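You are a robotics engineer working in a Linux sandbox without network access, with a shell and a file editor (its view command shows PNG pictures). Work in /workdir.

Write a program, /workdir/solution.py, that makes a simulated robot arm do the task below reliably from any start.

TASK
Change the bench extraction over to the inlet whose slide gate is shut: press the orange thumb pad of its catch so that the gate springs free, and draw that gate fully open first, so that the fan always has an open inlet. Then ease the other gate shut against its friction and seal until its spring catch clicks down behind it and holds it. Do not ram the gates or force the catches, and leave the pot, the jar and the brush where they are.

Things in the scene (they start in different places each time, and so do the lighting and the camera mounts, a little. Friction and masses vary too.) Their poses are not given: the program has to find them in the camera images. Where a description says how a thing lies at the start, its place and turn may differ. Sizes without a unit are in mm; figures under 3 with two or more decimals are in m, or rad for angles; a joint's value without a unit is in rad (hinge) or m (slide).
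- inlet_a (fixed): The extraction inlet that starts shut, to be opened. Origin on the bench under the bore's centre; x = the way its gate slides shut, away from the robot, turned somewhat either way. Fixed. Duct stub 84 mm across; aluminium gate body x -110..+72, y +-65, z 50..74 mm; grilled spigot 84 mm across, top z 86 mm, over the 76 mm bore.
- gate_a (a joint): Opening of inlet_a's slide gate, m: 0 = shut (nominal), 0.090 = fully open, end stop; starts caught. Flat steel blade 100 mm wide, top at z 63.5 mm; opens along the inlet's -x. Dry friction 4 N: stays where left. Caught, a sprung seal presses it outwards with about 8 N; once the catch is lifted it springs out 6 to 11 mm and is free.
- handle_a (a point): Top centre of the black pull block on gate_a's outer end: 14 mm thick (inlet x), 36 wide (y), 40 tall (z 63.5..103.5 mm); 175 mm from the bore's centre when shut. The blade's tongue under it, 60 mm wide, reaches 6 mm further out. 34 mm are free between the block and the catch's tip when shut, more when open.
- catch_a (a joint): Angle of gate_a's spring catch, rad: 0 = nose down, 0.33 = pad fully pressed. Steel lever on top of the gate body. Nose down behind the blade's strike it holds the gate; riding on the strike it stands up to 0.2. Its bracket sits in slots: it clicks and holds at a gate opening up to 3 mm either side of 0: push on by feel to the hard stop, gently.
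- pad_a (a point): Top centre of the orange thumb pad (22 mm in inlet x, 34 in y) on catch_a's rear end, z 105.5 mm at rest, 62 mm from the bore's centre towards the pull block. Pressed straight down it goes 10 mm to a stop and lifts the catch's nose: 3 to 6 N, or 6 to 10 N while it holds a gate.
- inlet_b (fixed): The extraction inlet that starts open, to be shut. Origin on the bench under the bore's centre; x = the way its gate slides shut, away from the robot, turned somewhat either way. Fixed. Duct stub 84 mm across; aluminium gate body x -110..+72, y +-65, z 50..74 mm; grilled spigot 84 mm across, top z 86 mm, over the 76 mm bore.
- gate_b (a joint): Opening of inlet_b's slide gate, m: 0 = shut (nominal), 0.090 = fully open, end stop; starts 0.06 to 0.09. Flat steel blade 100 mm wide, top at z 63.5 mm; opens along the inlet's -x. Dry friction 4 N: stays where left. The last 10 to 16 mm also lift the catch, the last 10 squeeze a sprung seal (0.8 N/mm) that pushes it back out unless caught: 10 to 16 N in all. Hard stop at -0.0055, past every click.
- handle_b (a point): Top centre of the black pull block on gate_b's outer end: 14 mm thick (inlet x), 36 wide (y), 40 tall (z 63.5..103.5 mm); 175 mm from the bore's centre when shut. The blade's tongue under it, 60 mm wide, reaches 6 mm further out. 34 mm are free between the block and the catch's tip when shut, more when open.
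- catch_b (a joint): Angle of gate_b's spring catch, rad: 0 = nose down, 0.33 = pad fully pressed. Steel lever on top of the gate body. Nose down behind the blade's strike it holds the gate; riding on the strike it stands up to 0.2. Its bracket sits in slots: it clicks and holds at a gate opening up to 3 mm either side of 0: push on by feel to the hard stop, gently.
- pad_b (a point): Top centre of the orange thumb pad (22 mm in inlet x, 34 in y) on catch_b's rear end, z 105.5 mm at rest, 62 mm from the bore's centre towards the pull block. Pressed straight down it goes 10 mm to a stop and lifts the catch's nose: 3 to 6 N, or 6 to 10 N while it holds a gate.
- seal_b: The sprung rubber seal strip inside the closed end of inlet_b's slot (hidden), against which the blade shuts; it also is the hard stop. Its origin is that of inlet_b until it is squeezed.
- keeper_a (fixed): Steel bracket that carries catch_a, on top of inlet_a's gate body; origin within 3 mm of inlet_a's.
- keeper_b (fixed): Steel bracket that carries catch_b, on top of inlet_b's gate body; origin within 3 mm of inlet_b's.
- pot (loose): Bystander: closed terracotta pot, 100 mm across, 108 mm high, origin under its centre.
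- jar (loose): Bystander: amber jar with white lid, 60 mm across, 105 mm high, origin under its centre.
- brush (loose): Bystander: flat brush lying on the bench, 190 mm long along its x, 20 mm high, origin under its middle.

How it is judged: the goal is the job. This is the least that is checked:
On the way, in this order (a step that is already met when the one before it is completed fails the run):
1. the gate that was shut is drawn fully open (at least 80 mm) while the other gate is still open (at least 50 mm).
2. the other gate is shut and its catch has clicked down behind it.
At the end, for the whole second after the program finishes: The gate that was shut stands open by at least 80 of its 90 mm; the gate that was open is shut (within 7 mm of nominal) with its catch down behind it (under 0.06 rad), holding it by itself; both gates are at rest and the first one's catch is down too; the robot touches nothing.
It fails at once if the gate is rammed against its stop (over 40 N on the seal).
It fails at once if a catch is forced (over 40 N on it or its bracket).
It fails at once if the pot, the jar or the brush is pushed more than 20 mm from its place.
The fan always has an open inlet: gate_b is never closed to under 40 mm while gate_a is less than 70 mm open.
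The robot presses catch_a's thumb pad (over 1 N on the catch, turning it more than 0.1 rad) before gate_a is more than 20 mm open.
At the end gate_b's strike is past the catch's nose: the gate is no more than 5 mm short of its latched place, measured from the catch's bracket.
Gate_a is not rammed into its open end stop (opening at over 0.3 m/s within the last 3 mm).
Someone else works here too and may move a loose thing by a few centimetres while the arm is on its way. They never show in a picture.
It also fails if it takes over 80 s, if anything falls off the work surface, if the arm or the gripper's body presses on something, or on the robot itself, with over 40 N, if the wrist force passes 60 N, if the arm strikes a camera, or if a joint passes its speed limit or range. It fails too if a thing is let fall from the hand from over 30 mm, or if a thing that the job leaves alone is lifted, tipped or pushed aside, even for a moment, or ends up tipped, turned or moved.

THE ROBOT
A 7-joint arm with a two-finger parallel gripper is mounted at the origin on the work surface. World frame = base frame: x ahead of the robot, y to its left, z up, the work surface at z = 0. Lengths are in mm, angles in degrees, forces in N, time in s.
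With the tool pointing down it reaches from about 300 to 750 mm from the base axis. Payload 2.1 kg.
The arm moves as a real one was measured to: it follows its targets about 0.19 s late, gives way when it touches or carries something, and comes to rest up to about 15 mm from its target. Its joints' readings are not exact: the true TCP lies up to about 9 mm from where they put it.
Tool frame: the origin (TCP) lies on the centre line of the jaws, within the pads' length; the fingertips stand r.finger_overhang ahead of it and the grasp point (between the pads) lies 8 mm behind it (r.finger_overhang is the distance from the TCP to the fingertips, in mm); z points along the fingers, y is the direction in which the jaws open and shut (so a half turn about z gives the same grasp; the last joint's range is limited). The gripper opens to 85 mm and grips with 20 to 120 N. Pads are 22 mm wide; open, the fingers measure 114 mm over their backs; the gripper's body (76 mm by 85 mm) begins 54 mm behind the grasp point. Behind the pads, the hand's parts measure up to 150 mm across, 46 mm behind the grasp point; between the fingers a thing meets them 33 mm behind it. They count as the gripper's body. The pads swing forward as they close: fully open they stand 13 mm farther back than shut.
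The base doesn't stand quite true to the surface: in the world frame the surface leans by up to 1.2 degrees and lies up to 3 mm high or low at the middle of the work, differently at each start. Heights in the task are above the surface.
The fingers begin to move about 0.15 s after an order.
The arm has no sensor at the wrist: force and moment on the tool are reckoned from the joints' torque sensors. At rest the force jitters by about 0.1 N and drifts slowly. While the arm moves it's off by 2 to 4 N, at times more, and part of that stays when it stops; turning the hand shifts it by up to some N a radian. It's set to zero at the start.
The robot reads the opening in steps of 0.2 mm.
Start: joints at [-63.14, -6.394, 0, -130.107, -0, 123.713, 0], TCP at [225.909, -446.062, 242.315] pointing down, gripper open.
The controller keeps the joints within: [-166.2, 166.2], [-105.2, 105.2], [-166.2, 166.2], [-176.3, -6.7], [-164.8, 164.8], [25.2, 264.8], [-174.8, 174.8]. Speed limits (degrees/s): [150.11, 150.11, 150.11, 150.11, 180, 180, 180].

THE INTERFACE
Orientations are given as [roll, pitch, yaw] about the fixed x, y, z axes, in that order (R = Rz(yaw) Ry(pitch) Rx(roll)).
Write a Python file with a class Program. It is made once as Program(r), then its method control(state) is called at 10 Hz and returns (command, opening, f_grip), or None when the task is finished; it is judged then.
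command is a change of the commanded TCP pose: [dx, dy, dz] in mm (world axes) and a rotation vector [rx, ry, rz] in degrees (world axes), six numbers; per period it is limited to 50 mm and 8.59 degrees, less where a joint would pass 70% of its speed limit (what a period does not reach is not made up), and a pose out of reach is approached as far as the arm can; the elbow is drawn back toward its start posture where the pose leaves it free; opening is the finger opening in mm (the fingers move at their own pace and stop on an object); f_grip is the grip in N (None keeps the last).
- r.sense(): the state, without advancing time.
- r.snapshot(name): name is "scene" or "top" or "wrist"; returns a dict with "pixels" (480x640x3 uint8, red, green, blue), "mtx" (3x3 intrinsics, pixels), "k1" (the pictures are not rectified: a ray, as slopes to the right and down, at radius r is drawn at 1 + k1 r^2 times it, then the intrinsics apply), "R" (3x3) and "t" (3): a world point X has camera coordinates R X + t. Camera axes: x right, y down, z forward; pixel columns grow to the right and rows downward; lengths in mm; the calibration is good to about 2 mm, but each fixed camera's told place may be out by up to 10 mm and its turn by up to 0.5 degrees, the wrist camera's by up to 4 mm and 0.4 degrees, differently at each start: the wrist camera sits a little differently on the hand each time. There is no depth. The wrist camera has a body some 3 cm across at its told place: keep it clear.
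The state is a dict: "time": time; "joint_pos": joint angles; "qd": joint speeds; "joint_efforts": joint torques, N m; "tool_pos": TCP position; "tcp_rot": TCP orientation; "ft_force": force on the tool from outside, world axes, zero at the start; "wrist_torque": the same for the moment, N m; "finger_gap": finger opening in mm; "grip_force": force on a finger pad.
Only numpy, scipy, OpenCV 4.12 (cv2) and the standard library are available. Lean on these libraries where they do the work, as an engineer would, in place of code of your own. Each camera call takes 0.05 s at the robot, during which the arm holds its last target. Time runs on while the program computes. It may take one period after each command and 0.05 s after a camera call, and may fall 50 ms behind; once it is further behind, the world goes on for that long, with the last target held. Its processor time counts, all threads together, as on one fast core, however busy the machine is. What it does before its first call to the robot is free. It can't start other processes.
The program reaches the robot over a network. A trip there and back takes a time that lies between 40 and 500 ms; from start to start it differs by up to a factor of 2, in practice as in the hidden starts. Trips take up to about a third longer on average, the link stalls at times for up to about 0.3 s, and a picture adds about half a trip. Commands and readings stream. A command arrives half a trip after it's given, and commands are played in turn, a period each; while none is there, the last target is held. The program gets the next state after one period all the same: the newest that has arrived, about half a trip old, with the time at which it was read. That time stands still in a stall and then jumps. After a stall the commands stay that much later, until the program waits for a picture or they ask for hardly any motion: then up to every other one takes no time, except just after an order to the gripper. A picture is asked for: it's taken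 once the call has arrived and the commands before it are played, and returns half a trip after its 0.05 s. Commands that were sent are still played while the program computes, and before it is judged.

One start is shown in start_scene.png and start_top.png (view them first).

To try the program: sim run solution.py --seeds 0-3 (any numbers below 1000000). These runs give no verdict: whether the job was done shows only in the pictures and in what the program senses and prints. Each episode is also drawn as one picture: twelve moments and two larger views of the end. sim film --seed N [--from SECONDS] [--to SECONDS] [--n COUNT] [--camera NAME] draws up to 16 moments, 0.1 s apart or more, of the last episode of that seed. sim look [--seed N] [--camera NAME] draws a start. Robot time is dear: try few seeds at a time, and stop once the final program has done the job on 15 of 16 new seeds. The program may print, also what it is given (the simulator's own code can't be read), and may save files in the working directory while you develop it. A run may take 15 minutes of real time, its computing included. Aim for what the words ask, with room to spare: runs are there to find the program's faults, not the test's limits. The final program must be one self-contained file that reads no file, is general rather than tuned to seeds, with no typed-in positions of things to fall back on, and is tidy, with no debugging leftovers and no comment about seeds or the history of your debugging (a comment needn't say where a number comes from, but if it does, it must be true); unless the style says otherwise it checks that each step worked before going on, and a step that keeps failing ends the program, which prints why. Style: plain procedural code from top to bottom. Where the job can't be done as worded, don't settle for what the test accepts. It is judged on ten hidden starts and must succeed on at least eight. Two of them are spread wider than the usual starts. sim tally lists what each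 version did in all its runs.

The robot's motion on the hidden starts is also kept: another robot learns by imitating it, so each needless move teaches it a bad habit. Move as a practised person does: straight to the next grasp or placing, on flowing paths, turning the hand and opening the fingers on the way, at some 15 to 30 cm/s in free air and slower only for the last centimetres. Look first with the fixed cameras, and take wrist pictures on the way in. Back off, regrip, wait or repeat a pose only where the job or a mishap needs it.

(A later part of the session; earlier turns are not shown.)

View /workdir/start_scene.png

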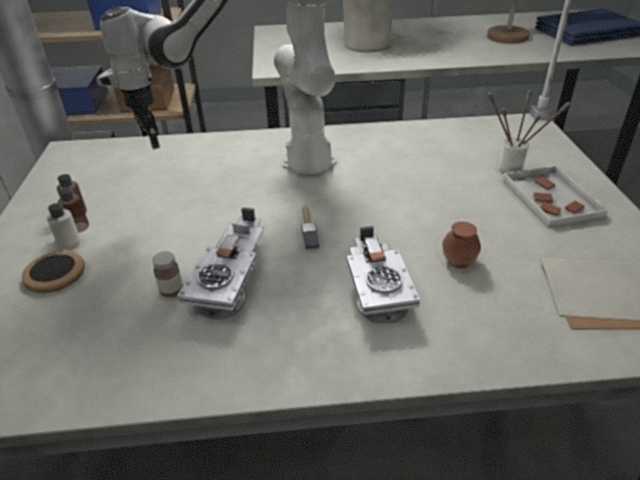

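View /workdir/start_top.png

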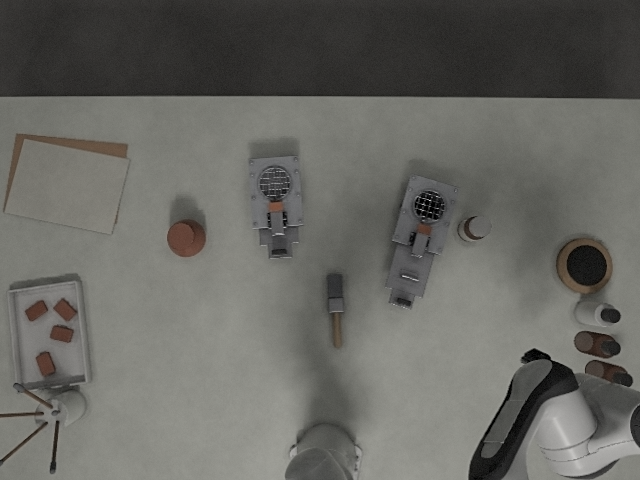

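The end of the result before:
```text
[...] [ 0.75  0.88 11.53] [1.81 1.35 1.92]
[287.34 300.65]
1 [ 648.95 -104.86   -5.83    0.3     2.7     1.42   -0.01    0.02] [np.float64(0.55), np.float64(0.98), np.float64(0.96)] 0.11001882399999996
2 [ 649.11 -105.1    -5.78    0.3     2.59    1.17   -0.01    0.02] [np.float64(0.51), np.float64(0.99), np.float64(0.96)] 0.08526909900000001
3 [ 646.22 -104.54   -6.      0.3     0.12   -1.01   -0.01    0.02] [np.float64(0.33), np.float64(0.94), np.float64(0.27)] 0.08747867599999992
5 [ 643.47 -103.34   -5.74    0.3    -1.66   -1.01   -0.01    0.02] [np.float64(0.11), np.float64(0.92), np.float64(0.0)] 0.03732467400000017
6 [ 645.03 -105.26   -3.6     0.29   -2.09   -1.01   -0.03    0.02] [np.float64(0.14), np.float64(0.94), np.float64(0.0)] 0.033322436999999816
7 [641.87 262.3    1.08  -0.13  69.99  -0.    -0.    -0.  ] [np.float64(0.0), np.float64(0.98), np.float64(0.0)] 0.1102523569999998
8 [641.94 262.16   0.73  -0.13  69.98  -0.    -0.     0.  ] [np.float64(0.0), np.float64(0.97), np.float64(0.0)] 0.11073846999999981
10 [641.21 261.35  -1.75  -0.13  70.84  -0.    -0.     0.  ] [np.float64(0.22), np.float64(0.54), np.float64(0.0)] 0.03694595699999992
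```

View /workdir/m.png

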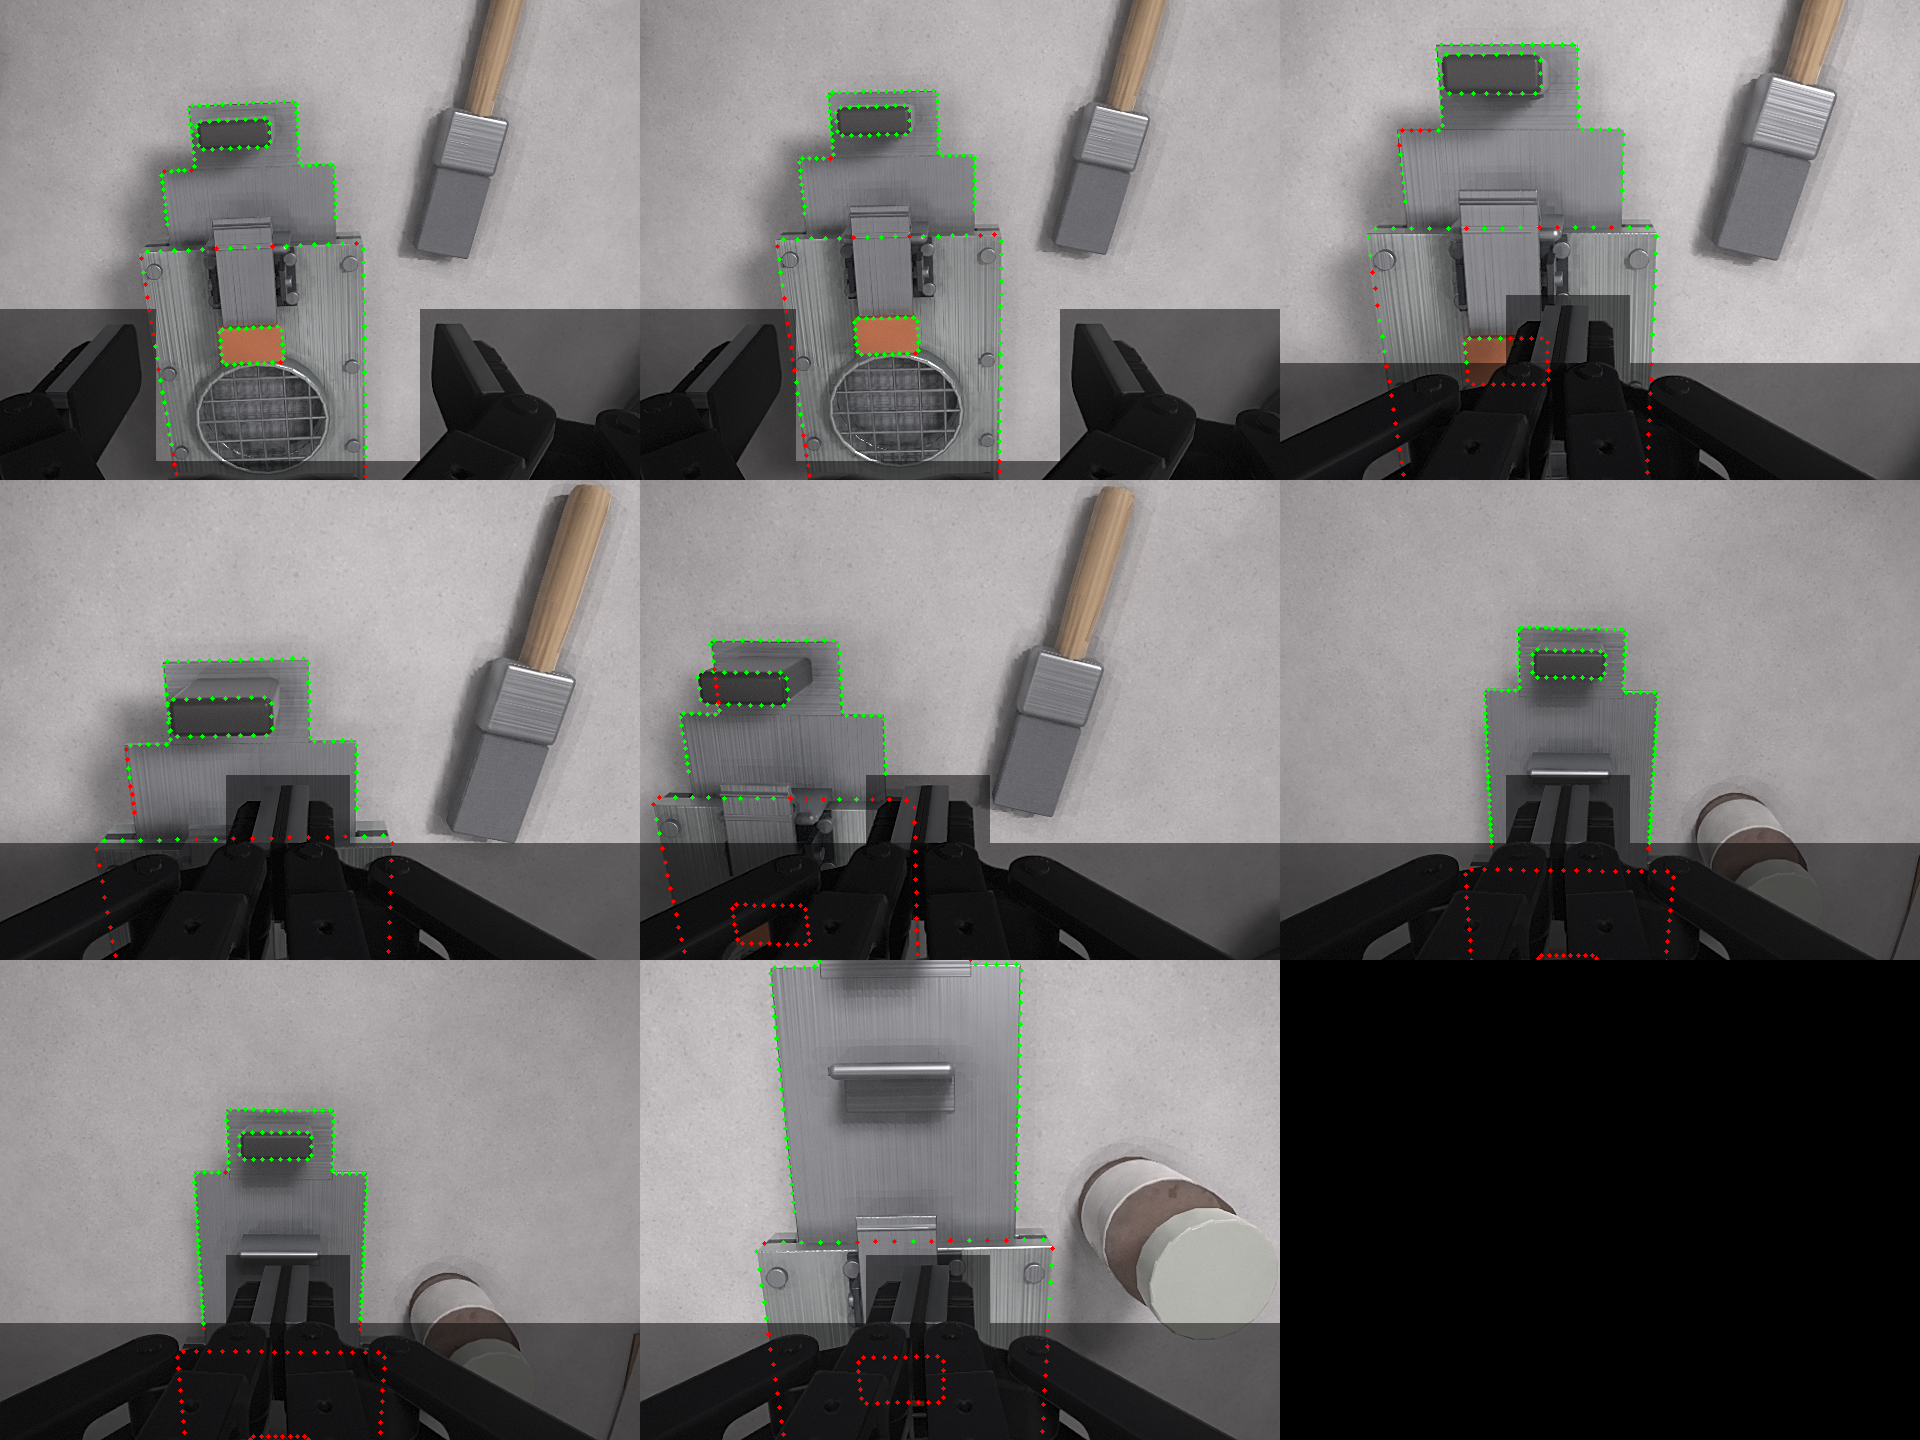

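```bash
cd /workdir; python3 - <<'E'
s=open('solution.py').read()
def rep(a,b,n=1):
    global s
    assert s.count(a)>=1,a
    s=s.replace(a,b)
rep('''# An inlet's pose is a vector: origin, heading, gate opening, the catch bracket's shift
# towards the pull block, and the bench's lean about the inlet's x and y.
X, Y, Z, YAW, OPENING, BRACKET, ROLL, PITCH = range(8)''','''# An inlet's pose is a vector: origin, heading, gate opening, and the bench's lean about the
# inlet's x and y. The origin is reckoned from the thumb pad, so a latched gate's opening is 0.
X, Y, Z, YAW, OPENING, ROLL, PITCH = range(7)''')
rep('''def body_edges():
    return rectangle(-110, 72, 65, BODY_TOP)


def catch_edges():
    return rectangle(PAD[0] - 11, PAD[0] + 11, 17, PAD[2])
''','''def fixed_edges():
    """The thumb pad and the sides of the gate body."""
    return (rectangle(PAD[0] - 11, PAD[0] + 11, 17, PAD[2])
            + mirrored([(-105, 65, BODY_TOP), (-20, 65, BODY_TOP)]))
''')
rep("sample_edges(body_edges(), 10)","sample_edges(rectangle(-110, 72, 65, BODY_TOP), 10)")
rep("-shift @ axes[0], 0, 0, 0]","-shift @ axes[0], 0, 0]")
a=s.index("    parts = [sample_edges"); b=s.index("def look(")
s=s[:a]+'''    fixed, sliding = sample_edges(fixed_edges(), 4), sample_edges(gate_edges(guess[OPENING]), 4)
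    axes = axes_of(guess)
    points, along = np.vstack([fixed[0], sliding[0]]), np.vstack([fixed[1], sliding[1]]) @ axes
    gate = np.arange(len(points)) >= len(fixed[0])

    def model(inlet):
        return inlet[:3] + (points - np.outer(gate, [inlet[OPENING], 0, 0])) @ axes_of(inlet)

    inlet = guess.copy()
    sight = at(guess, BLOCK_INNER - guess[OPENING], 0, BODY_TOP) - camera_place(wrist)
    directions = np.array([axes[0], axes[1], sight / sight[2]])
    for grad, shifts in ((soft, grid(directions, span(reach, 3), span(reach, 3), span(10, 10))),
                         (sharp, grid(directions, span(3, 1), span(3, 1), span(8, 2)))):
        inlet[:3] += best_shift(wrist, grad, model(inlet), along, shifts)[0]
    if openings is not None:
      slides = []
      for chosen in (~gate, gate):
        slides.append(best_shift(wrist, sharp, model(inlet)[chosen], along[chosen],
                                  grid(axes[:1], span(15, 0.5)))[0])
      inlet[:3] += slides[0]
      inlet[OPENING] += (slides[0] - slides[1]) @ axes[0]
    inlet, on_edge = fit_edges(wrist, sharp, model, along, inlet,
                               np.array([10, 10, 10, 0.05, 2, 0.003, 0.003]))
    arm.debug = (model(inlet), on_edge, gate)
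    return inlet if on_edge[gate].mean() > 0.4 else None


'''+s[b:]
rep(" - shut[BRACKET] + 7"," + 7")
rep("shut = look(arm, shut, 6, np.arange(-5, 25, 0.5))","shut = look(arm, shut, 12, None)")
rep("x = (BLOCK_INNER - shut[OPENING] + CATCH_TIP - shut[BRACKET]) / 2","x = BLOCK_INNER - shut[OPENING] + 20")
rep("other[OPENING] + span(6, 0.5))","None)")
open('solution.py','w').write(s)
E
cat > wrap.py <<'E'

import pickle,sys
_P=Program; _mi=measure_inlet; _LOG={'log':[],'looks':[],'pics':[]}
def measure_inlet(arm,wrist,guess,*a,**k):
    g=guess.copy(); res=_mi(arm,wrist,guess,*a,**k)
    _LOG['looks'].append(dict(cam=wrist,guess=g,a=a,k=k,res=None if res is None else res.copy(),opening=arm.opening,tip_pixel=arm.tip_pixel,i=len(_LOG['log'])))
    return res
class _R:
    def __init__(s,r): s.r=r; s.finger_overhang=r.finger_overhang
    def sense(s): return s.r.sense()
    def snapshot(s,n):
        c=s.r.snapshot(n)
        if len(_LOG['log'])==0: _LOG['pics'].append((n,c,s.r.sense()))
        return c
class Program(_P):
    def __init__(s,r): _P.__init__(s,_R(r))
    def control(s,st):
        c=_P.control(s,st); a=s.arm
        g=s.steps; names=[]
        while g is not None and getattr(g,'gi_frame',None) is not None:
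            names.append(g.gi_code.co_name+':%d'%g.gi_frame.f_lineno if len(names)==0 else g.gi_code.co_name); g=g.gi_yieldfrom
        if hasattr(a,'target'): _LOG['log'].append(dict(st=st,target=a.target.copy(),trim=a.trim.copy(),tip=fingertips(a),yaw=a.yaw,ph='/'.join(names),op=a.opening))
        if c is None:
            fn='/workdir/data/r_%d.pkl'%abs(_LOG['pics'][0][1]['t'][0]*1e5); pickle.dump(_LOG,open(fn,'wb')); print(fn)
        return c
E
cat > go.sh <<'E'
#!/bin/bash
cat ${2:-solution.py} wrap.py > dev.py; sim run dev.py --seeds $1 > o.txt; grep -v 'data/r_\|drawn' o.txt
python3 - <<'F'
import re,os
for blk in re.split(r'(?m)^(?=seed \d+:)',open('o.txt').read()):
    m=re.match(r'seed (\d+):',blk); f=re.search(r'/workdir/data/r_\d+.pkl',blk)
    if m and f: os.rename(f.group(0),f'data/run_{m.group(1)}.pkl')
F
E
chmod +x go.sh
cat > show.py <<'E'
from solution import *
import pickle,sys
np.set_printoptions(precision=1,suppress=True,linewidth=220,formatter={'float':'{:6.1f}'.format})
L=pickle.load(open(f'data/run_{sys.argv[1]}.pkl','rb'))
lo,hi=(int(sys.argv[2]),int(sys.argv[3])) if len(sys.argv)>2 else (0,9999)
I=None
for i,e in enumerate(L['log']):
    for k in L['looks']:
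        if k['i']==i and k['res'] is not None: I=k['res']; print('LOOK',I[:3],'yaw %.1f op %.2f'%(np.degrees(I[3]),I[4]),np.degrees(I[5:]),'guess',k['guess'][:5])
    if I is None or not lo<=i<=hi: continue
    A=axes_of(I); st=e['st']; tz=A@tool_axes(st)[2]
    print(i,'%.2f'%st['time'],e['ph'],'tg',in_inlet(I,e['target']),'tip',in_inlet(I,e['tip']),'tr',A@e['trim'],'F',A@st['ft_force'],'tilt',np.degrees(tz[:2]))
E
./go.sh 1; python3 show.py 1
```

```text
seed 1: ran (23.5 s, 0.22 s of it while the program computed)
  peaks (forces smoothed over 0.04 s; joint_speed as a share of its limit): {'wrist_N': 31.8, 'joint_speed': 0.27}
  printed:
    True [-54.37655962   0.71700501  95.95648541]
    True [-248.96101153   -0.57395351   85.76657917] -247.0
    True [-184.36808374    0.62432979   87.08789068] -187.5
1 run
LOOK [ 647.8 -105.7   -4.1] yaw 16.9 op 0.91 [  -0.9    1.0] guess [ 636.7  -76.2    0.0    0.3    0.0]
21 2.64 job:367/glide tg [-105.6   24.0  200.4] tip [-143.2   19.2  204.5] tr [  -0.1   -0.0    3.0] F [   2.5    3.6    0.4] tilt [   0.9    1.3]
22 3.06 job:367/glide tg [ -95.8   19.3  195.5] tip [-113.2   32.4  200.0] tr [  -0.1   -0.0    3.0] F [   2.0    4.0    0.8] tilt [   1.1    1.6]
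23 3.17 job:367/glide tg [ -81.8   12.7  186.2] tip [-113.2   31.4  200.3] tr [  -0.1   -0.0    3.0] F [   2.0    4.3    0.2] tilt [   1.1    1.5]
24 3.26 job:367/glide tg [ -66.4    5.4  169.6] tip [-112.8   30.4  200.9] tr [  -0.1   -0.0    3.0] F [   2.2    4.3   -0.4] tilt [   1.2    1.5]
25 3.35 job:367/glide tg [ -58.3    1.5  152.6] tip [-110.2   28.4  201.9] tr [  -0.1   -0.0    3.0] F [   0.8    4.7    0.0] tilt [   1.3    1.3]
26 3.47 job:367/glide tg [ -55.4    0.2  138.5] tip [-103.2   24.6  200.9] tr [  -0.1   -0.0    3.0] F [   1.6    4.3    1.2] tilt [   1.4    1.2]
27 3.56 job:367/glide tg [ -55.0    0.0  130.0] tip [ -94.8   20.3  196.2] tr [  -0.1   -0.0    3.0] F [   1.8    4.8    1.1] tilt [   1.3    1.2]
28 3.66 job:368/feel tg [ -55.0    0.0  127.0] tip [ -83.0   14.5  184.9] tr [  -0.1   -0.0    3.0] F [   1.9    4.6    1.2] tilt [   1.3    1.3]
29 3.76 job:368/feel tg [ -55.0    0.0  123.0] tip [ -72.6    9.7  167.5] tr [  -0.1   -0.0    3.0] F [   2.8    5.2   -0.6] tilt [   1.2    1.6]
30 3.86 job:368/feel tg [ -55.0    0.0  119.0] tip [ -66.1    6.8  148.4] tr [  -0.1   -0.0    3.0] F [   2.4    3.2    0.7] tilt [   1.0    1.9]
31 3.96 job:368/feel tg [ -55.0    0.0  115.0] tip [ -63.0    5.6  133.0] tr [  -0.1   -0.0    3.0] F [   2.1    3.7   -0.5] tilt [   0.7    2.2]
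32 4.06 job:368/feel tg [ -55.0    0.0  112.1] tip [ -61.7    5.2  124.6] tr [   0.7   -0.7    3.0] F [   2.3    4.1   -0.9] tilt [   0.6    2.4]
33 4.17 job:368/feel tg [ -55.0    0.0  109.8] tip [ -61.0    4.8  121.4] tr [   1.5   -1.2    3.0] F [   2.5    4.3   -0.2] tilt [   0.6    2.3]
34 4.26 job:368/feel tg [ -55.0    0.0  107.5] tip [ -60.5    4.3  120.7] tr [   2.1   -1.8    3.0] F [   2.3    3.9    0.3] tilt [   0.6    2.1]
35 4.37 job:368/feel tg [ -55.0    0.0  105.4] tip [ -60.0    3.8  119.6] tr [   2.7   -2.2    3.0] F [   1.5    4.8   -0.1] tilt [   0.7    1.9]
36 4.47 job:368/feel tg [ -55.0    0.0  103.4] tip [ -59.7    3.3  117.4] tr [   3.3   -2.6    3.0] F [   1.5    3.7   -0.0] tilt [   0.6    1.8]
37 4.56 job:368/feel tg [ -55.0    0.0  101.4] tip [ -59.6    2.9  114.8] tr [   3.8   -3.0    3.0] F [   2.3    4.2   -0.1] tilt [   0.6    1.8]
38 4.67 job:368/feel tg [ -55.0    0.0   99.4] tip [ -59.5    2.3  111.6] tr [   4.4   -3.2    3.0] F [   2.0    4.2    0.6] tilt [   0.6    1.7]
39 4.73 job:368/feel tg [ -55.0    0.0   97.4] tip [ -59.4    2.0  109.8] tr [   4.9   -3.5    3.0] F [   2.3    4.4    0.4] tilt [   0.5    1.7]
40 4.87 job:368/feel tg [ -55.0    0.0   95.4] tip [ -59.0    1.2  106.8] tr [   5.4   -3.6    3.0] F [   2.7    3.6    1.5] tilt [   0.5    1.6]
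41 4.96 job:368/feel tg [ -55.0    0.0   93.4] tip [ -58.6    0.9  105.9] tr [   5.8   -3.7    3.0] F [  -0.8    5.0    5.0] tilt [   0.4    1.5]
42 5.06 job:368/feel tg [ -55.0    0.0   91.4] tip [ -58.6    1.0  105.7] tr [   6.2   -3.9    3.0] F [  -0.6    5.2    5.7] tilt [   0.4    1.4]
43 5.15 job:368/feel tg [ -55.0    0.0   89.4] tip [ -58.6    1.0  105.7] tr [   6.7   -4.0    3.0] F [   0.1    5.5    6.4] tilt [   0.3    1.3]
44 5.24 job:368/feel tg [ -55.0    0.0   87.4] tip [ -58.6    1.0  105.6] tr [   7.1   -4.1    3.0] F [   0.3    5.9    6.6] tilt [   0.3    1.3]
45 5.37 job:368/feel tg [ -55.0    0.0   85.4] tip [ -58.4    1.0  105.2] tr [   7.5   -4.2    3.0] F [   0.5    6.0    7.2] tilt [   0.2    1.2]
46 5.46 job:368/feel tg [ -55.0    0.0   83.4] tip [ -57.9    1.0  104.3] tr [   7.9   -4.3    3.0] F [   0.3    5.6    7.3] tilt [   0.2    1.1]
47 5.57 job:368/feel tg [ -55.0   -0.0   81.4] tip [ -56.8    1.0  102.5] tr [   8.1   -4.4    3.0] F [   1.7    5.6    5.3] tilt [   0.2    1.0]
48 5.66 job:368/feel tg [ -55.0    0.0   79.4] tip [ -55.6    1.0   99.9] tr [   8.1   -4.6    3.0] F [   0.6    6.2    5.7] tilt [   0.3    1.0]
49 5.77 job:368/feel tg [ -55.0    0.0   77.4] tip [ -54.8    1.0   97.4] tr [   8.1   -4.7    3.0] F [   0.7    5.5    6.8] tilt [   0.3    1.0]
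50 5.87 job:368/feel tg [ -55.0    0.0   75.4] tip [ -54.4    0.9   96.4] tr [   8.0   -4.8    3.0] F [  -2.0    6.8    9.9] tilt [   0.3    1.0]
51 5.97 job:368/feel tg [ -55.0    0.0   73.4] tip [ -54.3    0.9   96.3] tr [   8.0   -4.9    3.0] F [  -1.2    6.9    9.5] tilt [   0.3    1.0]
52 6.07 job:368/feel tg [ -55.0    0.0   71.4] tip [ -54.3    0.9   96.3] tr [   7.9   -5.0    3.0] F [  -1.1    6.9   10.6] tilt [   0.3    1.0]
53 6.15 job:368/feel tg [ -55.0    0.0   69.4] tip [ -54.3    0.8   96.2] tr [   7.8   -5.1    3.0] F [  -1.4    7.1   11.3] tilt [   0.3    1.0]
54 6.25 job:368/feel tg [ -55.0    0.0   67.4] tip [ -54.4    0.8   96.2] tr [   7.7   -5.2    3.0] F [  -1.9    7.4   12.5] tilt [   0.3    1.0]
55 6.36 job:368/feel tg [ -55.0    0.0   65.4] tip [ -54.4    0.8   96.1] tr [   7.6   -5.3    3.0] F [  -2.5    7.8   13.4] tilt [   0.3    1.0]
56 6.47 job:368/feel tg [ -55.0    0.0   63.4] tip [ -54.4    0.8   96.0] tr [   7.6   -5.4    3.0] F [  -2.8    8.0   14.5] tilt [   0.3    1.0]
57 6.57 job:368/feel tg [ -55.0    0.0   61.4] tip [ -54.4    0.7   96.0] tr [   7.5   -5.5    3.0] F [  -2.7    8.2   15.4] tilt [   0.3    1.0]
58 6.65 job:369/glide tg [ -55.1   -0.0   67.4] tip [ -54.4    0.7   96.0] tr [   7.5   -5.5    3.0] F [  -2.8    8.4   16.3] tilt [   0.3    1.0]
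59 6.76 job:369/glide tg [ -55.7    0.0   79.3] tip [ -54.4    0.7   95.9] tr [   7.5   -5.5    3.0] F [  -3.4    8.5   17.7] tilt [   0.2    1.0]
60 6.87 job:369/glide tg [ -58.3   -0.0   97.1] tip [ -54.4    0.7   95.8] tr [   7.5   -5.5    3.0] F [  -3.4    9.0   18.8] tilt [   0.2    1.0]
61 6.95 job:369/glide tg [ -66.8    0.0  119.4] tip [ -54.4    0.7   95.8] tr [   7.5   -5.5    3.0] F [  -3.5    9.0   19.6] tilt [   0.2    1.0]
62 7.05 job:369/glide tg [ -87.8   -0.0  137.3] tip [ -54.3    0.6   96.0] tr [   7.5   -5.5    3.0] F [  -3.8    8.8   16.8] tilt [   0.3    1.0]
63 7.15 job:369/glide tg [-111.0    0.0  142.1] tip [ -54.0    0.4   96.4] tr [   7.5   -5.5    3.0] F [  -0.2    6.9    6.7] tilt [   0.3    1.0]
64 7.27 job:369/glide tg [-130.3   -0.0  142.0] tip [ -52.9   -1.3   99.3] tr [   7.5   -5.5    3.0] F [   0.3    6.0    3.0] tilt [   0.6    0.8]
65 7.37 job:369/glide tg [-144.7   -0.0  140.9] tip [ -53.6   -5.8  107.8] tr [   7.5   -5.5    3.0] F [   3.6    3.5   -0.3] tilt [   1.0    0.5]
66 7.43 job:369/glide tg [-154.0   -0.0  140.1] tip [ -58.2   -9.4  116.1] tr [   7.5   -5.5    3.0] F [   3.5    4.4   -1.5] tilt [   1.1    0.3]
67 7.57 job:369/glide tg [-155.0   -0.0  140.0] tip [ -78.2  -14.5  132.4] tr [   7.5   -5.5    3.0] F [   3.7    4.0    1.0] tilt [   1.2    0.0]
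LOOK [ 649.0 -103.0   -5.9] yaw 17.2 op 8.78 [  -0.8    1.3] guess [ 647.8 -105.7   -4.1    0.3    8.9]
68 7.66 job:373/glide tg [-157.3   -0.8  135.1] tip [-100.4  -17.2  140.2] tr [   7.4   -5.5    3.0] F [   2.8    3.2    0.2] tilt [   1.2    0.0]
69 8.03 job:373/glide tg [-157.1   -0.5  127.1] tip [-148.7   -9.6  141.4] tr [   7.4   -5.5    3.0] F [   3.4    3.3    0.5] tilt [  -0.1    0.8]
70 8.12 job:373/glide tg [-157.0   -0.3  119.1] tip [-149.7   -8.9  140.8] tr [   7.4   -5.5    3.0] F [   2.9    3.6    1.1] tilt [  -0.1    0.8]
71 8.23 job:373/glide tg [-156.9   -0.1  111.1] tip [-149.9   -8.7  139.9] tr [   7.4   -5.5    3.0] F [   3.4    4.0    1.0] tilt [  -0.0    0.7]
72 8.32 job:373/glide tg [-156.8   -0.1  103.1] tip [-150.3   -8.3  138.2] tr [   7.4   -5.5    3.0] F [   2.7    2.9    1.2] tilt [   0.1    0.7]
73 8.42 job:373/glide tg [-156.8   -0.0   95.1] tip [-151.3   -7.4  134.4] tr [   7.4   -5.5    3.0] F [   2.5    4.4    0.7] tilt [   0.2    0.6]
74 8.53 job:373/glide tg [-156.8   -0.0   87.1] tip [-152.2   -6.5  127.1] tr [   7.4   -5.5    3.0] F [   1.7    4.2    0.9] tilt [   0.3    0.6]
75 8.62 job:373/glide tg [-156.8    0.0   83.0] tip [-152.5   -5.9  120.5] tr [   7.4   -5.5    3.0] F [   2.1    4.4    0.5] tilt [   0.3    0.6]
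76 8.73 job:374/settle tg [-156.8    0.0   83.0] tip [-152.5   -5.4  110.4] tr [   7.4   -5.5    3.0] F [   2.9    3.9    0.3] tilt [   0.3    0.7]
77 8.80 job:374/settle tg [-156.8    0.0   83.0] tip [-152.4   -5.1  104.6] tr [   7.4   -5.5    3.0] F [   2.3    4.2    1.0] tilt [   0.3    0.7]
78 8.93 job:376/feel tg [-159.8    0.0   83.0] tip [-152.1   -4.7   93.8] tr [   7.4   -5.5    3.0] F [   2.2    3.7   -0.4] tilt [   0.3    0.8]
79 9.03 job:376/feel tg [-165.8    0.0   83.0] tip [-152.0   -4.5   87.8] tr [   7.4   -5.5    3.0] F [   2.6    3.6   -0.3] tilt [   0.2    0.8]
80 9.12 job:376/feel tg [-174.8    0.0   83.0] tip [-152.0   -4.4   85.2] tr [   7.4   -5.5    3.0] F [   2.2    2.7    0.3] tilt [   0.2    0.9]
81 9.23 job:376/feel tg [-184.8    0.0   83.0] tip [-151.9   -4.4   84.6] tr [   7.4   -5.5    3.0] F [   2.6    3.0    1.3] tilt [   0.2    0.9]
82 9.33 job:376/feel tg [-194.8    0.0   83.0] tip [-152.3   -4.6   84.4] tr [   7.4   -5.0    2.9] F [   2.8    3.7    1.4] tilt [   0.2    0.9]
83 9.42 job:376/feel tg [-204.8    0.0   83.0] tip [-154.1   -5.1   83.3] tr [   7.4   -4.3    2.8] F [   3.1    3.7    0.4] tilt [   0.1    0.9]
84 9.53 job:376/feel tg [-214.8    0.0   83.0] tip [-160.3   -6.0   80.5] tr [   7.4   -3.6    3.1] F [   3.3    4.5    0.4] tilt [  -0.0    0.9]
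85 9.61 job:376/feel tg [-224.8    0.0   83.0] tip [-166.1   -6.7   79.1] tr [   7.4   -2.8    3.6] F [   4.0    3.8    1.3] tilt [  -0.0    1.0]
86 9.72 job:376/feel tg [-234.1    0.0   83.0] tip [-174.8   -6.8   79.0] tr [   7.4   -2.0    4.1] F [   7.2    4.4   -2.3] tilt [   0.2    1.0]
87 9.83 job:376/feel tg [-242.4    0.0   83.0] tip [-182.0   -6.7   79.0] tr [   7.4   -1.2    4.6] F [   7.2    3.3   -1.8] tilt [   0.5    0.8]
88 9.93 job:376/feel tg [-249.4    0.0   83.0] tip [-190.2   -6.5   79.0] tr [   7.4   -0.4    5.0] F [   7.4    3.2   -2.6] tilt [   0.6    0.7]
89 10.02 job:376/feel tg [-255.2    0.0   83.0] tip [-198.0   -6.3   79.0] tr [   7.4    0.3    5.5] F [   7.9    3.3   -2.9] tilt [   0.6    0.7]
90 10.12 job:376/feel tg [-259.5    0.0   83.0] tip [-208.7   -6.1   79.0] tr [   7.4    1.1    6.0] F [   7.6    2.4   -2.9] tilt [   0.6    0.8]
91 10.23 job:376/feel tg [-262.2    0.0   83.0] tip [-219.0   -5.8   79.0] tr [   7.4    1.8    6.5] F [   7.3    2.1   -4.3] tilt [   0.5    0.8]
92 10.32 job:376/feel tg [-264.2    0.0   83.0] tip [-226.6   -5.5   79.4] tr [   7.4    2.4    6.9] F [   6.9    1.9   -2.7] tilt [   0.5    0.8]
93 10.43 job:376/feel tg [-266.2    0.0   83.0] tip [-233.5   -4.7   80.4] tr [   7.4    3.0    7.2] F [   7.2    2.2   -2.7] tilt [   0.5    0.8]
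94 10.53 job:376/feel tg [-268.2    0.0   83.0] tip [-239.1   -3.7   81.8] tr [   7.4    3.4    7.4] F [   6.9    3.0   -3.1] tilt [   0.6    0.8]
95 10.61 job:376/feel tg [-270.2    0.0   83.0] tip [-242.0   -2.9   82.8] tr [   7.4    3.8    7.4] F [   7.8    1.4   -3.8] tilt [   0.6    0.8]
96 10.72 job:376/feel tg [-272.2    0.0   83.0] tip [-245.2   -1.8   84.2] tr [   7.4    4.0    7.2] F [   7.2    1.0   -2.8] tilt [   0.7    0.8]
97 10.82 job:376/feel tg [-274.2    0.0   83.0] tip [-247.3   -1.0   85.1] tr [   7.4    4.1    7.0] F [   7.7    1.5   -2.3] tilt [   0.7    0.8]
98 10.93 job:376/feel tg [-276.2    0.0   83.0] tip [-249.1   -0.6   85.5] tr [   7.4    4.2    6.7] F [  12.1    1.2   -7.6] tilt [   0.8    0.8]
99 11.03 job:376/feel tg [-278.2    0.0   83.0] tip [-249.0   -0.6   85.6] tr [   7.4    4.3    6.4] F [  11.3    2.3   -4.7] tilt [   1.0    0.6]
100 11.11 job:376/feel tg [-280.2    0.0   83.0] tip [-249.0   -0.6   85.6] tr [   7.4    4.4    6.1] F [  11.5    2.2   -4.8] tilt [   1.1    0.5]
101 11.22 job:376/feel tg [-282.2    0.0   83.0] tip [-249.0   -0.6   85.7] tr [   7.4    4.4    5.7] F [  11.7    1.4   -4.3] tilt [   1.2    0.4]
102 11.32 job:376/feel tg [-284.2    0.0   83.0] tip [-249.0   -0.6   85.7] tr [   7.4    4.5    5.4] F [  12.8    1.5   -4.7] tilt [   1.4    0.3]
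103 11.41 job:376/feel tg [-286.2    0.0   83.0] tip [-249.0   -0.6   85.7] tr [   7.4    4.6    5.1] F [  13.8    1.6   -4.7] tilt [   1.5    0.2]
104 11.52 job:377/glide tg [-280.2    0.0   83.0] tip [-249.0   -0.6   85.8] tr [   7.4    4.6    5.1] F [  15.0    1.4   -4.9] tilt [   1.6    0.1]
105 11.63 job:377/glide tg [-268.2    0.0   83.0] tip [-248.9   -0.6   85.8] tr [   7.4    4.6    5.1] F [  16.0    1.7   -5.3] tilt [   1.8    0.0]
106 11.72 job:377/glide tg [-251.7   -0.0   83.0] tip [-248.9   -0.6   85.8] tr [   7.4    4.6    5.1] F [  16.8    1.6   -5.6] tilt [   1.9   -0.1]
107 11.82 job:377/glide tg [-240.3    0.0   83.0] tip [-248.9   -0.6   85.9] tr [   7.4    4.6    5.1] F [  15.7    1.7   -5.7] tilt [   2.1   -0.1]
108 11.93 job:377/glide tg [-239.0    0.0   83.0] tip [-248.7   -0.5   85.9] tr [   7.4    4.6    5.1] F [  12.8   -0.2   -4.9] tilt [   2.1   -0.1]
109 12.03 job:379/glide tg [-238.9    0.3   89.0] tip [-248.2   -0.4   86.2] tr [   7.4    4.6    5.1] F [   3.5    1.7   -0.4] tilt [   2.1   -0.2]
110 12.13 job:379/glide tg [-238.2    2.9  100.7] tip [-246.8    1.5   86.4] tr [   7.4    4.6    5.1] F [   1.9    3.0   -0.3] tilt [   2.0   -0.0]
111 12.23 job:379/glide tg [-236.0   11.1  116.4] tip [-241.3    3.0   87.6] tr [   7.4    4.6    5.1] F [   1.5    4.9    0.7] tilt [   2.0   -0.0]
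112 12.33 job:379/glide tg [-231.6   27.5  133.3] tip [-236.6    3.6   88.5] tr [   7.4    4.6    5.1] F [   2.2    3.3    0.4] tilt [   1.9   -0.0]
113 12.43 job:379/glide tg [-225.4   50.4  148.1] tip [-234.6    3.6   90.2] tr [   7.4    4.6    5.1] F [   1.4    4.0    0.6] tilt [   1.8    0.1]
114 12.53 job:379/glide tg [-218.8   75.1  159.4] tip [-232.8    3.7   94.3] tr [   7.4    4.6    5.1] F [   1.9    3.7   -0.2] tilt [   1.5    0.3]
115 12.61 job:379/glide tg [-211.9  100.8  168.4] tip [-230.6    6.0  101.3] tr [   7.4    4.6    5.1] F [   1.9    3.1   -0.8] tilt [   1.3    0.5]
116 12.72 job:379/glide tg [-204.9  126.9  175.6] tip [-224.6   16.9  117.4] tr [   7.4    4.6    5.1] F [   1.4    1.6   -0.1] tilt [   1.1    0.6]
117 12.83 job:379/glide tg [-197.8  153.3  181.7] tip [-215.4   37.0  136.2] tr [   7.4    4.6    5.1] F [   3.5    1.2   -0.2] tilt [   1.1    0.6]
118 12.93 job:379/glide tg [-190.6  179.8  186.8] tip [-205.8   59.4  151.9] tr [   7.4    4.6    5.1] F [   2.4    3.0    0.6] tilt [   1.3    0.6]
119 13.02 job:379/glide tg [-183.5  206.6  191.1] tip [-197.2   84.6  164.7] tr [   7.4    4.6    5.1] F [   1.9    2.9    0.9] tilt [   1.4    0.5]
120 13.11 job:379/glide tg [-176.3  233.4  194.7] tip [-190.3  110.6  174.0] tr [   7.4    4.6    5.1] F [   2.5    2.5    0.3] tilt [   1.5    0.5]
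121 13.22 job:379/glide tg [-169.0  260.2  197.9] tip [-183.5  140.8  181.5] tr [   7.4    4.6    5.1] F [   2.6    3.1    0.5] tilt [   1.5    0.4]
122 13.32 job:379/glide tg [-161.8  287.2  200.5] tip [-177.0  170.1  186.9] tr [   7.4    4.6    5.1] F [   3.5    2.6   -0.1] tilt [   1.6    0.4]
123 13.43 job:379/glide tg [-154.5  314.1  202.8] tip [-171.1  199.2  190.5] tr [   7.4    4.6    5.1] F [   3.0    3.3    0.7] tilt [   1.7    0.4]
124 13.52 job:379/glide tg [-147.3  341.1  204.7] tip [-167.1  221.5  192.5] tr [   7.4    4.6    5.1] F [   2.6    2.7   -0.9] tilt [   1.7    0.3]
125 13.63 job:379/glide tg [-140.0  368.1  206.3] tip [-161.0  252.6  196.0] tr [   7.4    4.6    5.1] F [   2.8    2.0    0.1] tilt [   1.8    0.2]
126 13.72 job:379/glide tg [-132.8  395.1  207.6] tip [-156.6  274.5  199.7] tr [   7.4    4.6    5.1] F [   2.0    3.0   -0.7] tilt [   2.0    0.1]
127 13.83 job:379/glide tg [-126.1  419.8  208.6] tip [-150.0  305.2  205.0] tr [   7.4    4.6    5.1] F [   1.9    2.9   -0.1] tilt [   2.4   -0.1]
128 13.93 job:379/glide tg [-120.7  440.2  209.3] tip [-144.0  332.3  208.5] tr [   7.4    4.6    5.1] F [   2.3    2.5   -0.1] tilt [   2.6   -0.0]
129 14.03 job:379/glide tg [-116.4  455.9  209.7] tip [-137.7  360.3  210.9] tr [   7.4    4.6    5.1] F [   1.6    2.4    0.5] tilt [   2.7    0.3]
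130 14.13 job:379/glide tg [-113.5  466.9  209.9] tip [-131.6  388.3  212.4] tr [   7.4    4.6    5.1] F [   2.6    2.1   -0.1] tilt [   2.7    0.8]
131 14.22 job:379/glide tg [-112.4  470.7  210.0] tip [-126.0  412.0  213.3] tr [   7.4    4.6    5.1] F [   2.5    2.7    0.8] tilt [   2.7    1.0]
LOOK [ 641.8  262.6    1.2] yaw -7.6 op 70.00 [  -0.1   -0.1] guess [ 629.9  281.9    0.0   -0.2   70.0]
132 14.32 job:382/glide tg [-245.9   20.1  196.6] tip [-233.0  -13.4  203.4] tr [   4.9    7.4    4.9] F [   0.9    3.3    0.2] tilt [   1.0    1.0]
133 14.74 job:382/glide tg [-254.9   15.1  190.4] tip [-239.2   30.7  200.3] tr [   4.9    7.4    4.9] F [   1.5    3.1    0.4] tilt [   0.1    1.1]
134 14.84 job:382/glide tg [-264.7    9.5  179.2] tip [-238.1   30.4  200.1] tr [   4.9    7.4    4.9] F [   1.2    3.6    0.1] tilt [   0.1    1.1]
135 14.94 job:382/glide tg [-271.5    5.3  165.4] tip [-237.5   29.6  200.0] tr [   4.9    7.4    4.9] F [   0.2    3.7    0.2] tilt [   0.0    1.1]
136 15.04 job:382/glide tg [-275.5    2.7  150.2] tip [-238.5   28.9  199.0] tr [   4.9    7.4    4.9] F [   0.8    3.5    0.5] tilt [  -0.1    1.0]
137 15.14 job:382/glide tg [-277.4    1.1  134.4] tip [-244.1   26.1  193.4] tr [   4.9    7.4    4.9] F [   2.2    3.2    1.2] tilt [  -0.6    0.4]
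138 15.25 job:382/glide tg [-278.1    0.4  118.4] tip [-253.6   21.0  182.4] tr [   4.9    7.4    4.9] F [   2.1    3.8   -0.2] tilt [  -1.1   -0.2]
139 15.35 job:382/glide tg [-278.1    0.1  102.4] tip [-261.7   16.8  169.3] tr [   4.9    7.4    4.9] F [   2.2    3.3    0.8] tilt [  -1.3   -0.4]
140 15.45 job:382/glide tg [-278.0    0.0   89.6] tip [-268.5   12.3  156.2] tr [   4.9    7.4    4.9] F [   1.5    2.9    0.3] tilt [  -1.2   -0.5]
141 15.53 job:382/glide tg [-278.0   -0.0   83.0] tip [-272.5    9.1  145.6] tr [   4.9    7.4    4.9] F [   0.9    3.8    0.1] tilt [  -1.2   -0.3]
142 15.64 job:383/settle tg [-278.0   -0.0   83.0] tip [-274.9    5.9  131.3] tr [   4.9    7.4    4.9] F [   0.6    2.7    0.0] tilt [  -1.0   -0.2]
143 15.74 job:383/settle tg [-278.0   -0.0   83.0] tip [-275.6    4.1  117.0] tr [   4.9    7.4    4.9] F [   0.2    3.9    0.2] tilt [  -0.9   -0.2]
144 15.85 job:385/feel tg [-275.0    0.0   83.0] tip [-275.8    3.3  102.3] tr [   4.9    7.4    4.9] F [   0.4    3.2    0.0] tilt [  -1.0   -0.2]
145 15.95 job:385/feel tg [-269.0    0.0   83.0] tip [-276.0    3.2   91.8] tr [   4.9    7.4    4.9] F [   1.2    2.9   -0.0] tilt [  -1.2   -0.2]
146 16.04 job:385/feel tg [-260.0    0.0   83.0] tip [-276.3    3.2   86.5] tr [   4.9    7.4    4.9] F [   0.2    2.6    0.3] tilt [  -1.4   -0.2]
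147 16.12 job:385/feel tg [-250.0    0.0   83.0] tip [-276.3    3.2   85.0] tr [   4.9    7.4    4.9] F [   1.1    2.5    0.5] tilt [  -1.4   -0.2]
148 16.23 job:385/feel tg [-240.0   -0.0   83.0] tip [-275.3    3.1   85.1] tr [   4.9    7.0    4.6] F [   0.4    2.8    0.8] tilt [  -1.3   -0.2]
149 16.33 job:385/feel tg [-230.0   -0.0   83.0] tip [-271.8    2.7   86.4] tr [   4.9    6.7    4.2] F [   0.3    3.0   -0.2] tilt [  -1.1   -0.2]
150 16.45 job:385/feel tg [-220.0   -0.0   83.0] tip [-264.0    2.4   88.6] tr [   4.9    6.4    3.5] F [  -3.4    4.8   -2.1] tilt [  -0.7    0.0]
151 16.54 job:385/feel tg [-210.8    0.0   83.0] tip [-258.9    2.5   88.4] tr [   4.9    6.1    2.9] F [  -4.4    2.3    2.7] tilt [  -0.6    0.1]
152 16.63 job:385/feel tg [-202.6    0.0   83.0] tip [-252.3    2.5   88.3] tr [   4.9    5.8    2.2] F [  -4.8    2.6    2.5] tilt [  -0.5    0.3]
153 16.75 job:385/feel tg [-195.9    0.0   83.0] tip [-241.9    2.3   88.0] tr [   4.9    5.5    1.6] F [  -4.5    2.3    2.0] tilt [  -0.4    0.4]
154 16.84 job:385/feel tg [-190.6    0.0   83.0] tip [-233.0    2.2   87.8] tr [   4.9    5.2    1.1] F [  -4.2    3.3    2.6] tilt [  -0.4    0.5]
155 16.94 job:385/feel tg [-186.8    0.0   83.0] tip [-223.1    2.1   87.6] tr [   4.9    5.0    0.5] F [  -4.2    2.4    2.7] tilt [  -0.4    0.6]
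156 17.05 job:385/feel tg [-184.4   -0.0   83.0] tip [-213.1    2.0   87.3] tr [   4.9    4.7   -0.0] F [  -3.3    2.6    3.6] tilt [  -0.4    0.7]
157 17.14 job:385/feel tg [-182.4   -0.0   83.0] tip [-205.7    1.9   87.2] tr [   4.9    4.5   -0.5] F [  -4.1    3.0    3.5] tilt [  -0.4    0.7]
158 17.25 job:385/feel tg [-180.4    0.0   83.0] tip [-201.0    1.8   87.1] tr [   4.9    4.3   -1.0] F [  -7.9    2.3    5.8] tilt [  -0.6    0.5]
159 17.35 job:385/feel tg [-178.4    0.0   83.0] tip [-200.4    1.7   87.1] tr [   4.9    4.1   -1.5] F [  -8.4    1.4    5.6] tilt [  -0.8    0.2]
160 17.43 job:385/feel tg [-176.4   -0.0   83.0] tip [-200.3    1.6   87.1] tr [   4.9    3.9   -2.0] F [  -8.9    1.4    6.1] tilt [  -0.9    0.1]
161 17.52 job:385/feel tg [-174.4   -0.0   83.0] tip [-199.8    1.5   87.1] tr [   4.9    3.7   -2.5] F [  -9.5    1.3    6.6] tilt [  -1.0   -0.0]
162 17.64 job:385/feel tg [-172.4    0.0   83.0] tip [-199.2    1.5   87.1] tr [   4.9    3.5   -3.0] F [ -11.0    1.9    7.3] tilt [  -1.0   -0.2]
163 17.73 job:385/feel tg [-170.4    0.0   83.0] tip [-198.7    1.4   87.1] tr [   4.9    3.4   -3.5] F [ -10.9    2.1    7.0] tilt [  -1.1   -0.3]
164 17.83 job:385/feel tg [-168.4    0.0   83.0] tip [-196.5    1.3   87.1] tr [   4.9    3.2   -4.0] F [  -8.7    3.7    6.6] tilt [  -1.0   -0.2]
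165 17.95 job:385/feel tg [-166.4   -0.0   83.0] tip [-191.8    1.3   86.9] tr [   4.9    3.1   -4.4] F [  -7.3    2.3    5.7] tilt [  -0.9   -0.2]
166 18.05 job:385/feel tg [-164.4   -0.0   83.0] tip [-189.4    1.3   86.9] tr [   4.9    2.9   -4.9] F [ -12.0    2.5    7.7] tilt [  -0.9   -0.2]
167 18.14 job:385/feel tg [-162.4    0.0   83.0] tip [-189.3    1.2   86.9] tr [   4.9    2.8   -5.4] F [ -12.1    1.6    8.7] tilt [  -0.9   -0.3]
168 18.25 job:385/feel tg [-160.4    0.0   83.0] tip [-188.9    1.2   86.9] tr [   4.9    2.6   -5.9] F [ -12.3    1.3    9.4] tilt [  -0.9   -0.4]
169 18.35 job:385/feel tg [-158.4   -0.0   83.0] tip [-188.1    1.1   86.9] tr [   4.9    2.5   -6.3] F [ -13.1    1.5   10.0] tilt [  -1.0   -0.5]
170 18.44 job:385/feel tg [-156.4    0.0   83.0] tip [-187.3    1.1   86.9] tr [   4.9    2.3   -6.8] F [ -14.3    1.4   10.3] tilt [  -1.0   -0.5]
171 18.53 job:385/feel tg [-154.4    0.0   83.0] tip [-186.5    1.1   86.9] tr [   4.9    2.2   -7.3] F [ -14.6    1.5   10.7] tilt [  -1.1   -0.5]
172 18.65 job:385/feel tg [-152.4    0.0   83.0] tip [-185.6    1.0   86.9] tr [   4.9    2.1   -7.7] F [ -14.6    1.5   10.9] tilt [  -1.2   -0.6]
173 18.74 job:385/feel tg [-150.4   -0.0   83.0] tip [-185.0    1.0   86.9] tr [   4.9    2.0   -8.2] F [ -14.8    1.0   10.8] tilt [  -1.3   -0.6]
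174 18.85 job:385/feel tg [-148.4   -0.0   83.0] tip [-184.7    1.0   86.9] tr [   4.9    1.8   -8.7] F [ -15.8    0.9   11.7] tilt [  -1.5   -0.7]
175 18.94 job:385/feel tg [-146.4    0.0   83.0] tip [-184.7    0.9   86.9] tr [   4.9    1.7   -9.1] F [ -16.7    0.4   12.3] tilt [  -1.7   -0.7]
176 19.05 job:385/feel tg [-144.4    0.0   83.0] tip [-184.6    0.9   86.9] tr [   4.9    1.6   -9.6] F [ -17.5    0.2   12.6] tilt [  -1.9   -0.8]
177 19.14 job:385/feel tg [-142.4   -0.0   83.0] tip [-184.6    0.8   87.0] tr [   4.9    1.5  -10.1] F [ -18.5    0.0   13.2] tilt [  -2.0   -0.8]
178 19.25 job:385/feel tg [-140.4   -0.0   83.0] tip [-184.6    0.8   87.0] tr [   4.9    1.4  -10.6] F [ -19.3    0.0   14.1] tilt [  -2.2   -0.9]
179 19.34 job:385/feel tg [-138.4    0.0   83.0] tip [-184.5    0.8   87.0] tr [   4.9    1.3  -11.0] F [ -19.8    0.2   14.1] tilt [  -2.4   -0.9]
180 19.45 job:385/feel tg [-136.4    0.0   83.0] tip [-184.5    0.7   87.0] tr [   4.9    1.3  -11.5] F [ -20.6   -0.3   14.5] tilt [  -2.6   -1.0]
181 19.54 job:385/feel tg [-134.4    0.0   83.0] tip [-184.4    0.7   87.0] tr [   4.9    1.2  -12.0] F [ -21.6   -0.5   14.8] tilt [  -2.8   -1.0]
182 19.62 job:385/feel tg [-132.4   -0.0   83.0] tip [-184.4    0.7   87.1] tr [   4.9    1.1  -12.5] F [ -22.5   -0.4   15.4] tilt [  -2.9   -1.1]
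183 19.74 job:386/glide tg [-138.4   -0.0   83.0] tip [-184.4    0.6   87.1] tr [   4.9    1.1  -12.5] F [ -24.0   -0.7   15.8] tilt [  -3.2   -1.1]
184 19.85 job:386/glide tg [-150.4   -0.0   83.0] tip [-184.3    0.6   87.1] tr [   4.9    1.1  -12.5] F [ -24.8   -1.0   16.2] tilt [  -3.4   -1.2]
185 19.95 job:386/glide tg [-168.4   -0.0   83.0] tip [-184.3    0.5   87.1] tr [   4.9    1.1  -12.5] F [ -25.6   -0.9   16.9] tilt [  -3.6   -1.2]
186 20.05 job:386/glide tg [-187.2   -0.0   83.0] tip [-184.4    0.5   87.1] tr [   4.9    1.1  -12.5] F [ -24.9   -1.2   17.0] tilt [  -3.7   -1.3]
187 20.12 job:386/glide tg [-201.2    0.0   83.0] tip [-184.5    0.6   87.1] tr [   4.9    1.1  -12.5] F [ -23.4   -2.2   16.9] tilt [  -3.7   -1.3]
188 20.25 job:386/glide tg [-207.5   -0.0   83.0] tip [-185.0    0.6   86.8] tr [   4.9    1.1  -12.5] F [ -14.9   -1.9   16.6] tilt [  -3.7   -1.4]
189 20.35 job:387/glide tg [-207.5   -0.0   89.0] tip [-185.7    1.2   85.2] tr [   4.9    1.1  -12.5] F [  -7.1    1.5    8.5] tilt [  -3.2   -1.1]
190 20.44 job:387/glide tg [-207.5    0.0  101.0] tip [-189.3    2.4   79.7] tr [   4.9    1.1  -12.5] F [  -2.2    2.1    5.6] tilt [  -2.6   -0.7]
191 20.55 job:387/glide tg [-207.5   -0.0  119.0] tip [-196.5    3.8   71.6] tr [   4.9    1.1  -12.5] F [   2.0    3.0    0.8] tilt [  -2.0   -0.3]
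192 20.65 job:387/glide tg [-207.5    0.0  139.0] tip [-201.7    3.7   66.2] tr [   4.9    1.1  -12.5] F [   1.4    2.2    0.3] tilt [  -1.8   -0.2]
193 20.74 job:387/glide tg [-207.5    0.0  140.0] tip [-203.5    3.6   66.0] tr [   4.9    1.1  -12.5] F [   0.3    2.4   -0.2] tilt [  -1.8   -0.2]
194 20.85 job:389/glide tg [-204.6    0.0  145.3] tip [-200.5    5.4   73.5] tr [   4.9    1.1  -12.5] F [   1.0    3.1   -2.6] tilt [  -1.1    0.3]
195 20.95 job:389/glide tg [-198.9   -0.0  155.8] tip [-198.2    5.7   87.0] tr [   4.9    1.1  -12.5] F [   1.5    3.6   -1.4] tilt [  -0.6    0.5]
196 21.05 job:389/glide tg [-190.4    0.0  171.7] tip [-197.5    5.1  104.9] tr [   4.9    1.1  -12.5] F [   1.5    2.5   -0.3] tilt [  -0.3    0.6]
197 21.15 job:389/glide tg [-182.5   -0.0  186.1] tip [-197.1    4.7  119.7] tr [   4.9    1.1  -12.5] F [   1.9    3.1   -0.9] tilt [   0.1    0.8]
198 21.24 job:389/glide tg [-177.0   -0.0  196.2] tip [-196.8    3.8  128.1] tr [   4.9    1.1  -12.5] F [   0.5    3.9   -0.1] tilt [   0.3    0.8]
199 21.35 job:389/glide tg [-175.0   -0.0  200.0] tip [-194.2    2.5  136.0] tr [   4.9    1.1  -12.5] F [  -0.0    2.7   -1.1] tilt [   0.2    0.7]
200 21.44 job:390/settle tg [-175.0   -0.0  200.0] tip [-188.9    2.2  145.1] tr [   4.9    1.1  -12.5] F [   0.5    2.9   -1.3] tilt [   0.2    0.6]
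201 21.55 job:390/settle tg [-175.0   -0.0  200.0] tip [-180.4    2.6  159.2] tr [   4.9    1.1  -12.5] F [   1.8    3.8   -0.1] tilt [   0.2    0.5]
202 21.64 job:390/settle tg [-175.0   -0.0  200.0] tip [-173.8    3.1  170.9] tr [   4.9    1.1  -12.5] F [   0.8    3.3    0.4] tilt [   0.4    0.6]
203 21.75 job:390/settle tg [-175.0   -0.0  200.0] tip [-169.1    3.5  180.1] tr [   4.9    1.1  -12.5] F [   1.6    3.5    0.4] tilt [   0.5    0.6]
LOOK [ 642.7  260.9   -0.6] yaw -7.4 op -2.04 [  -0.7   -0.3] guess [ 641.8  262.6    1.2   -0.1    0.0]
204 21.84  tg [-175.2    0.0  202.6] tip [-168.2    4.0  185.5] tr [   4.9    1.2  -12.5] F [   1.7    4.4    0.5] tilt [   0.3    1.2]
```

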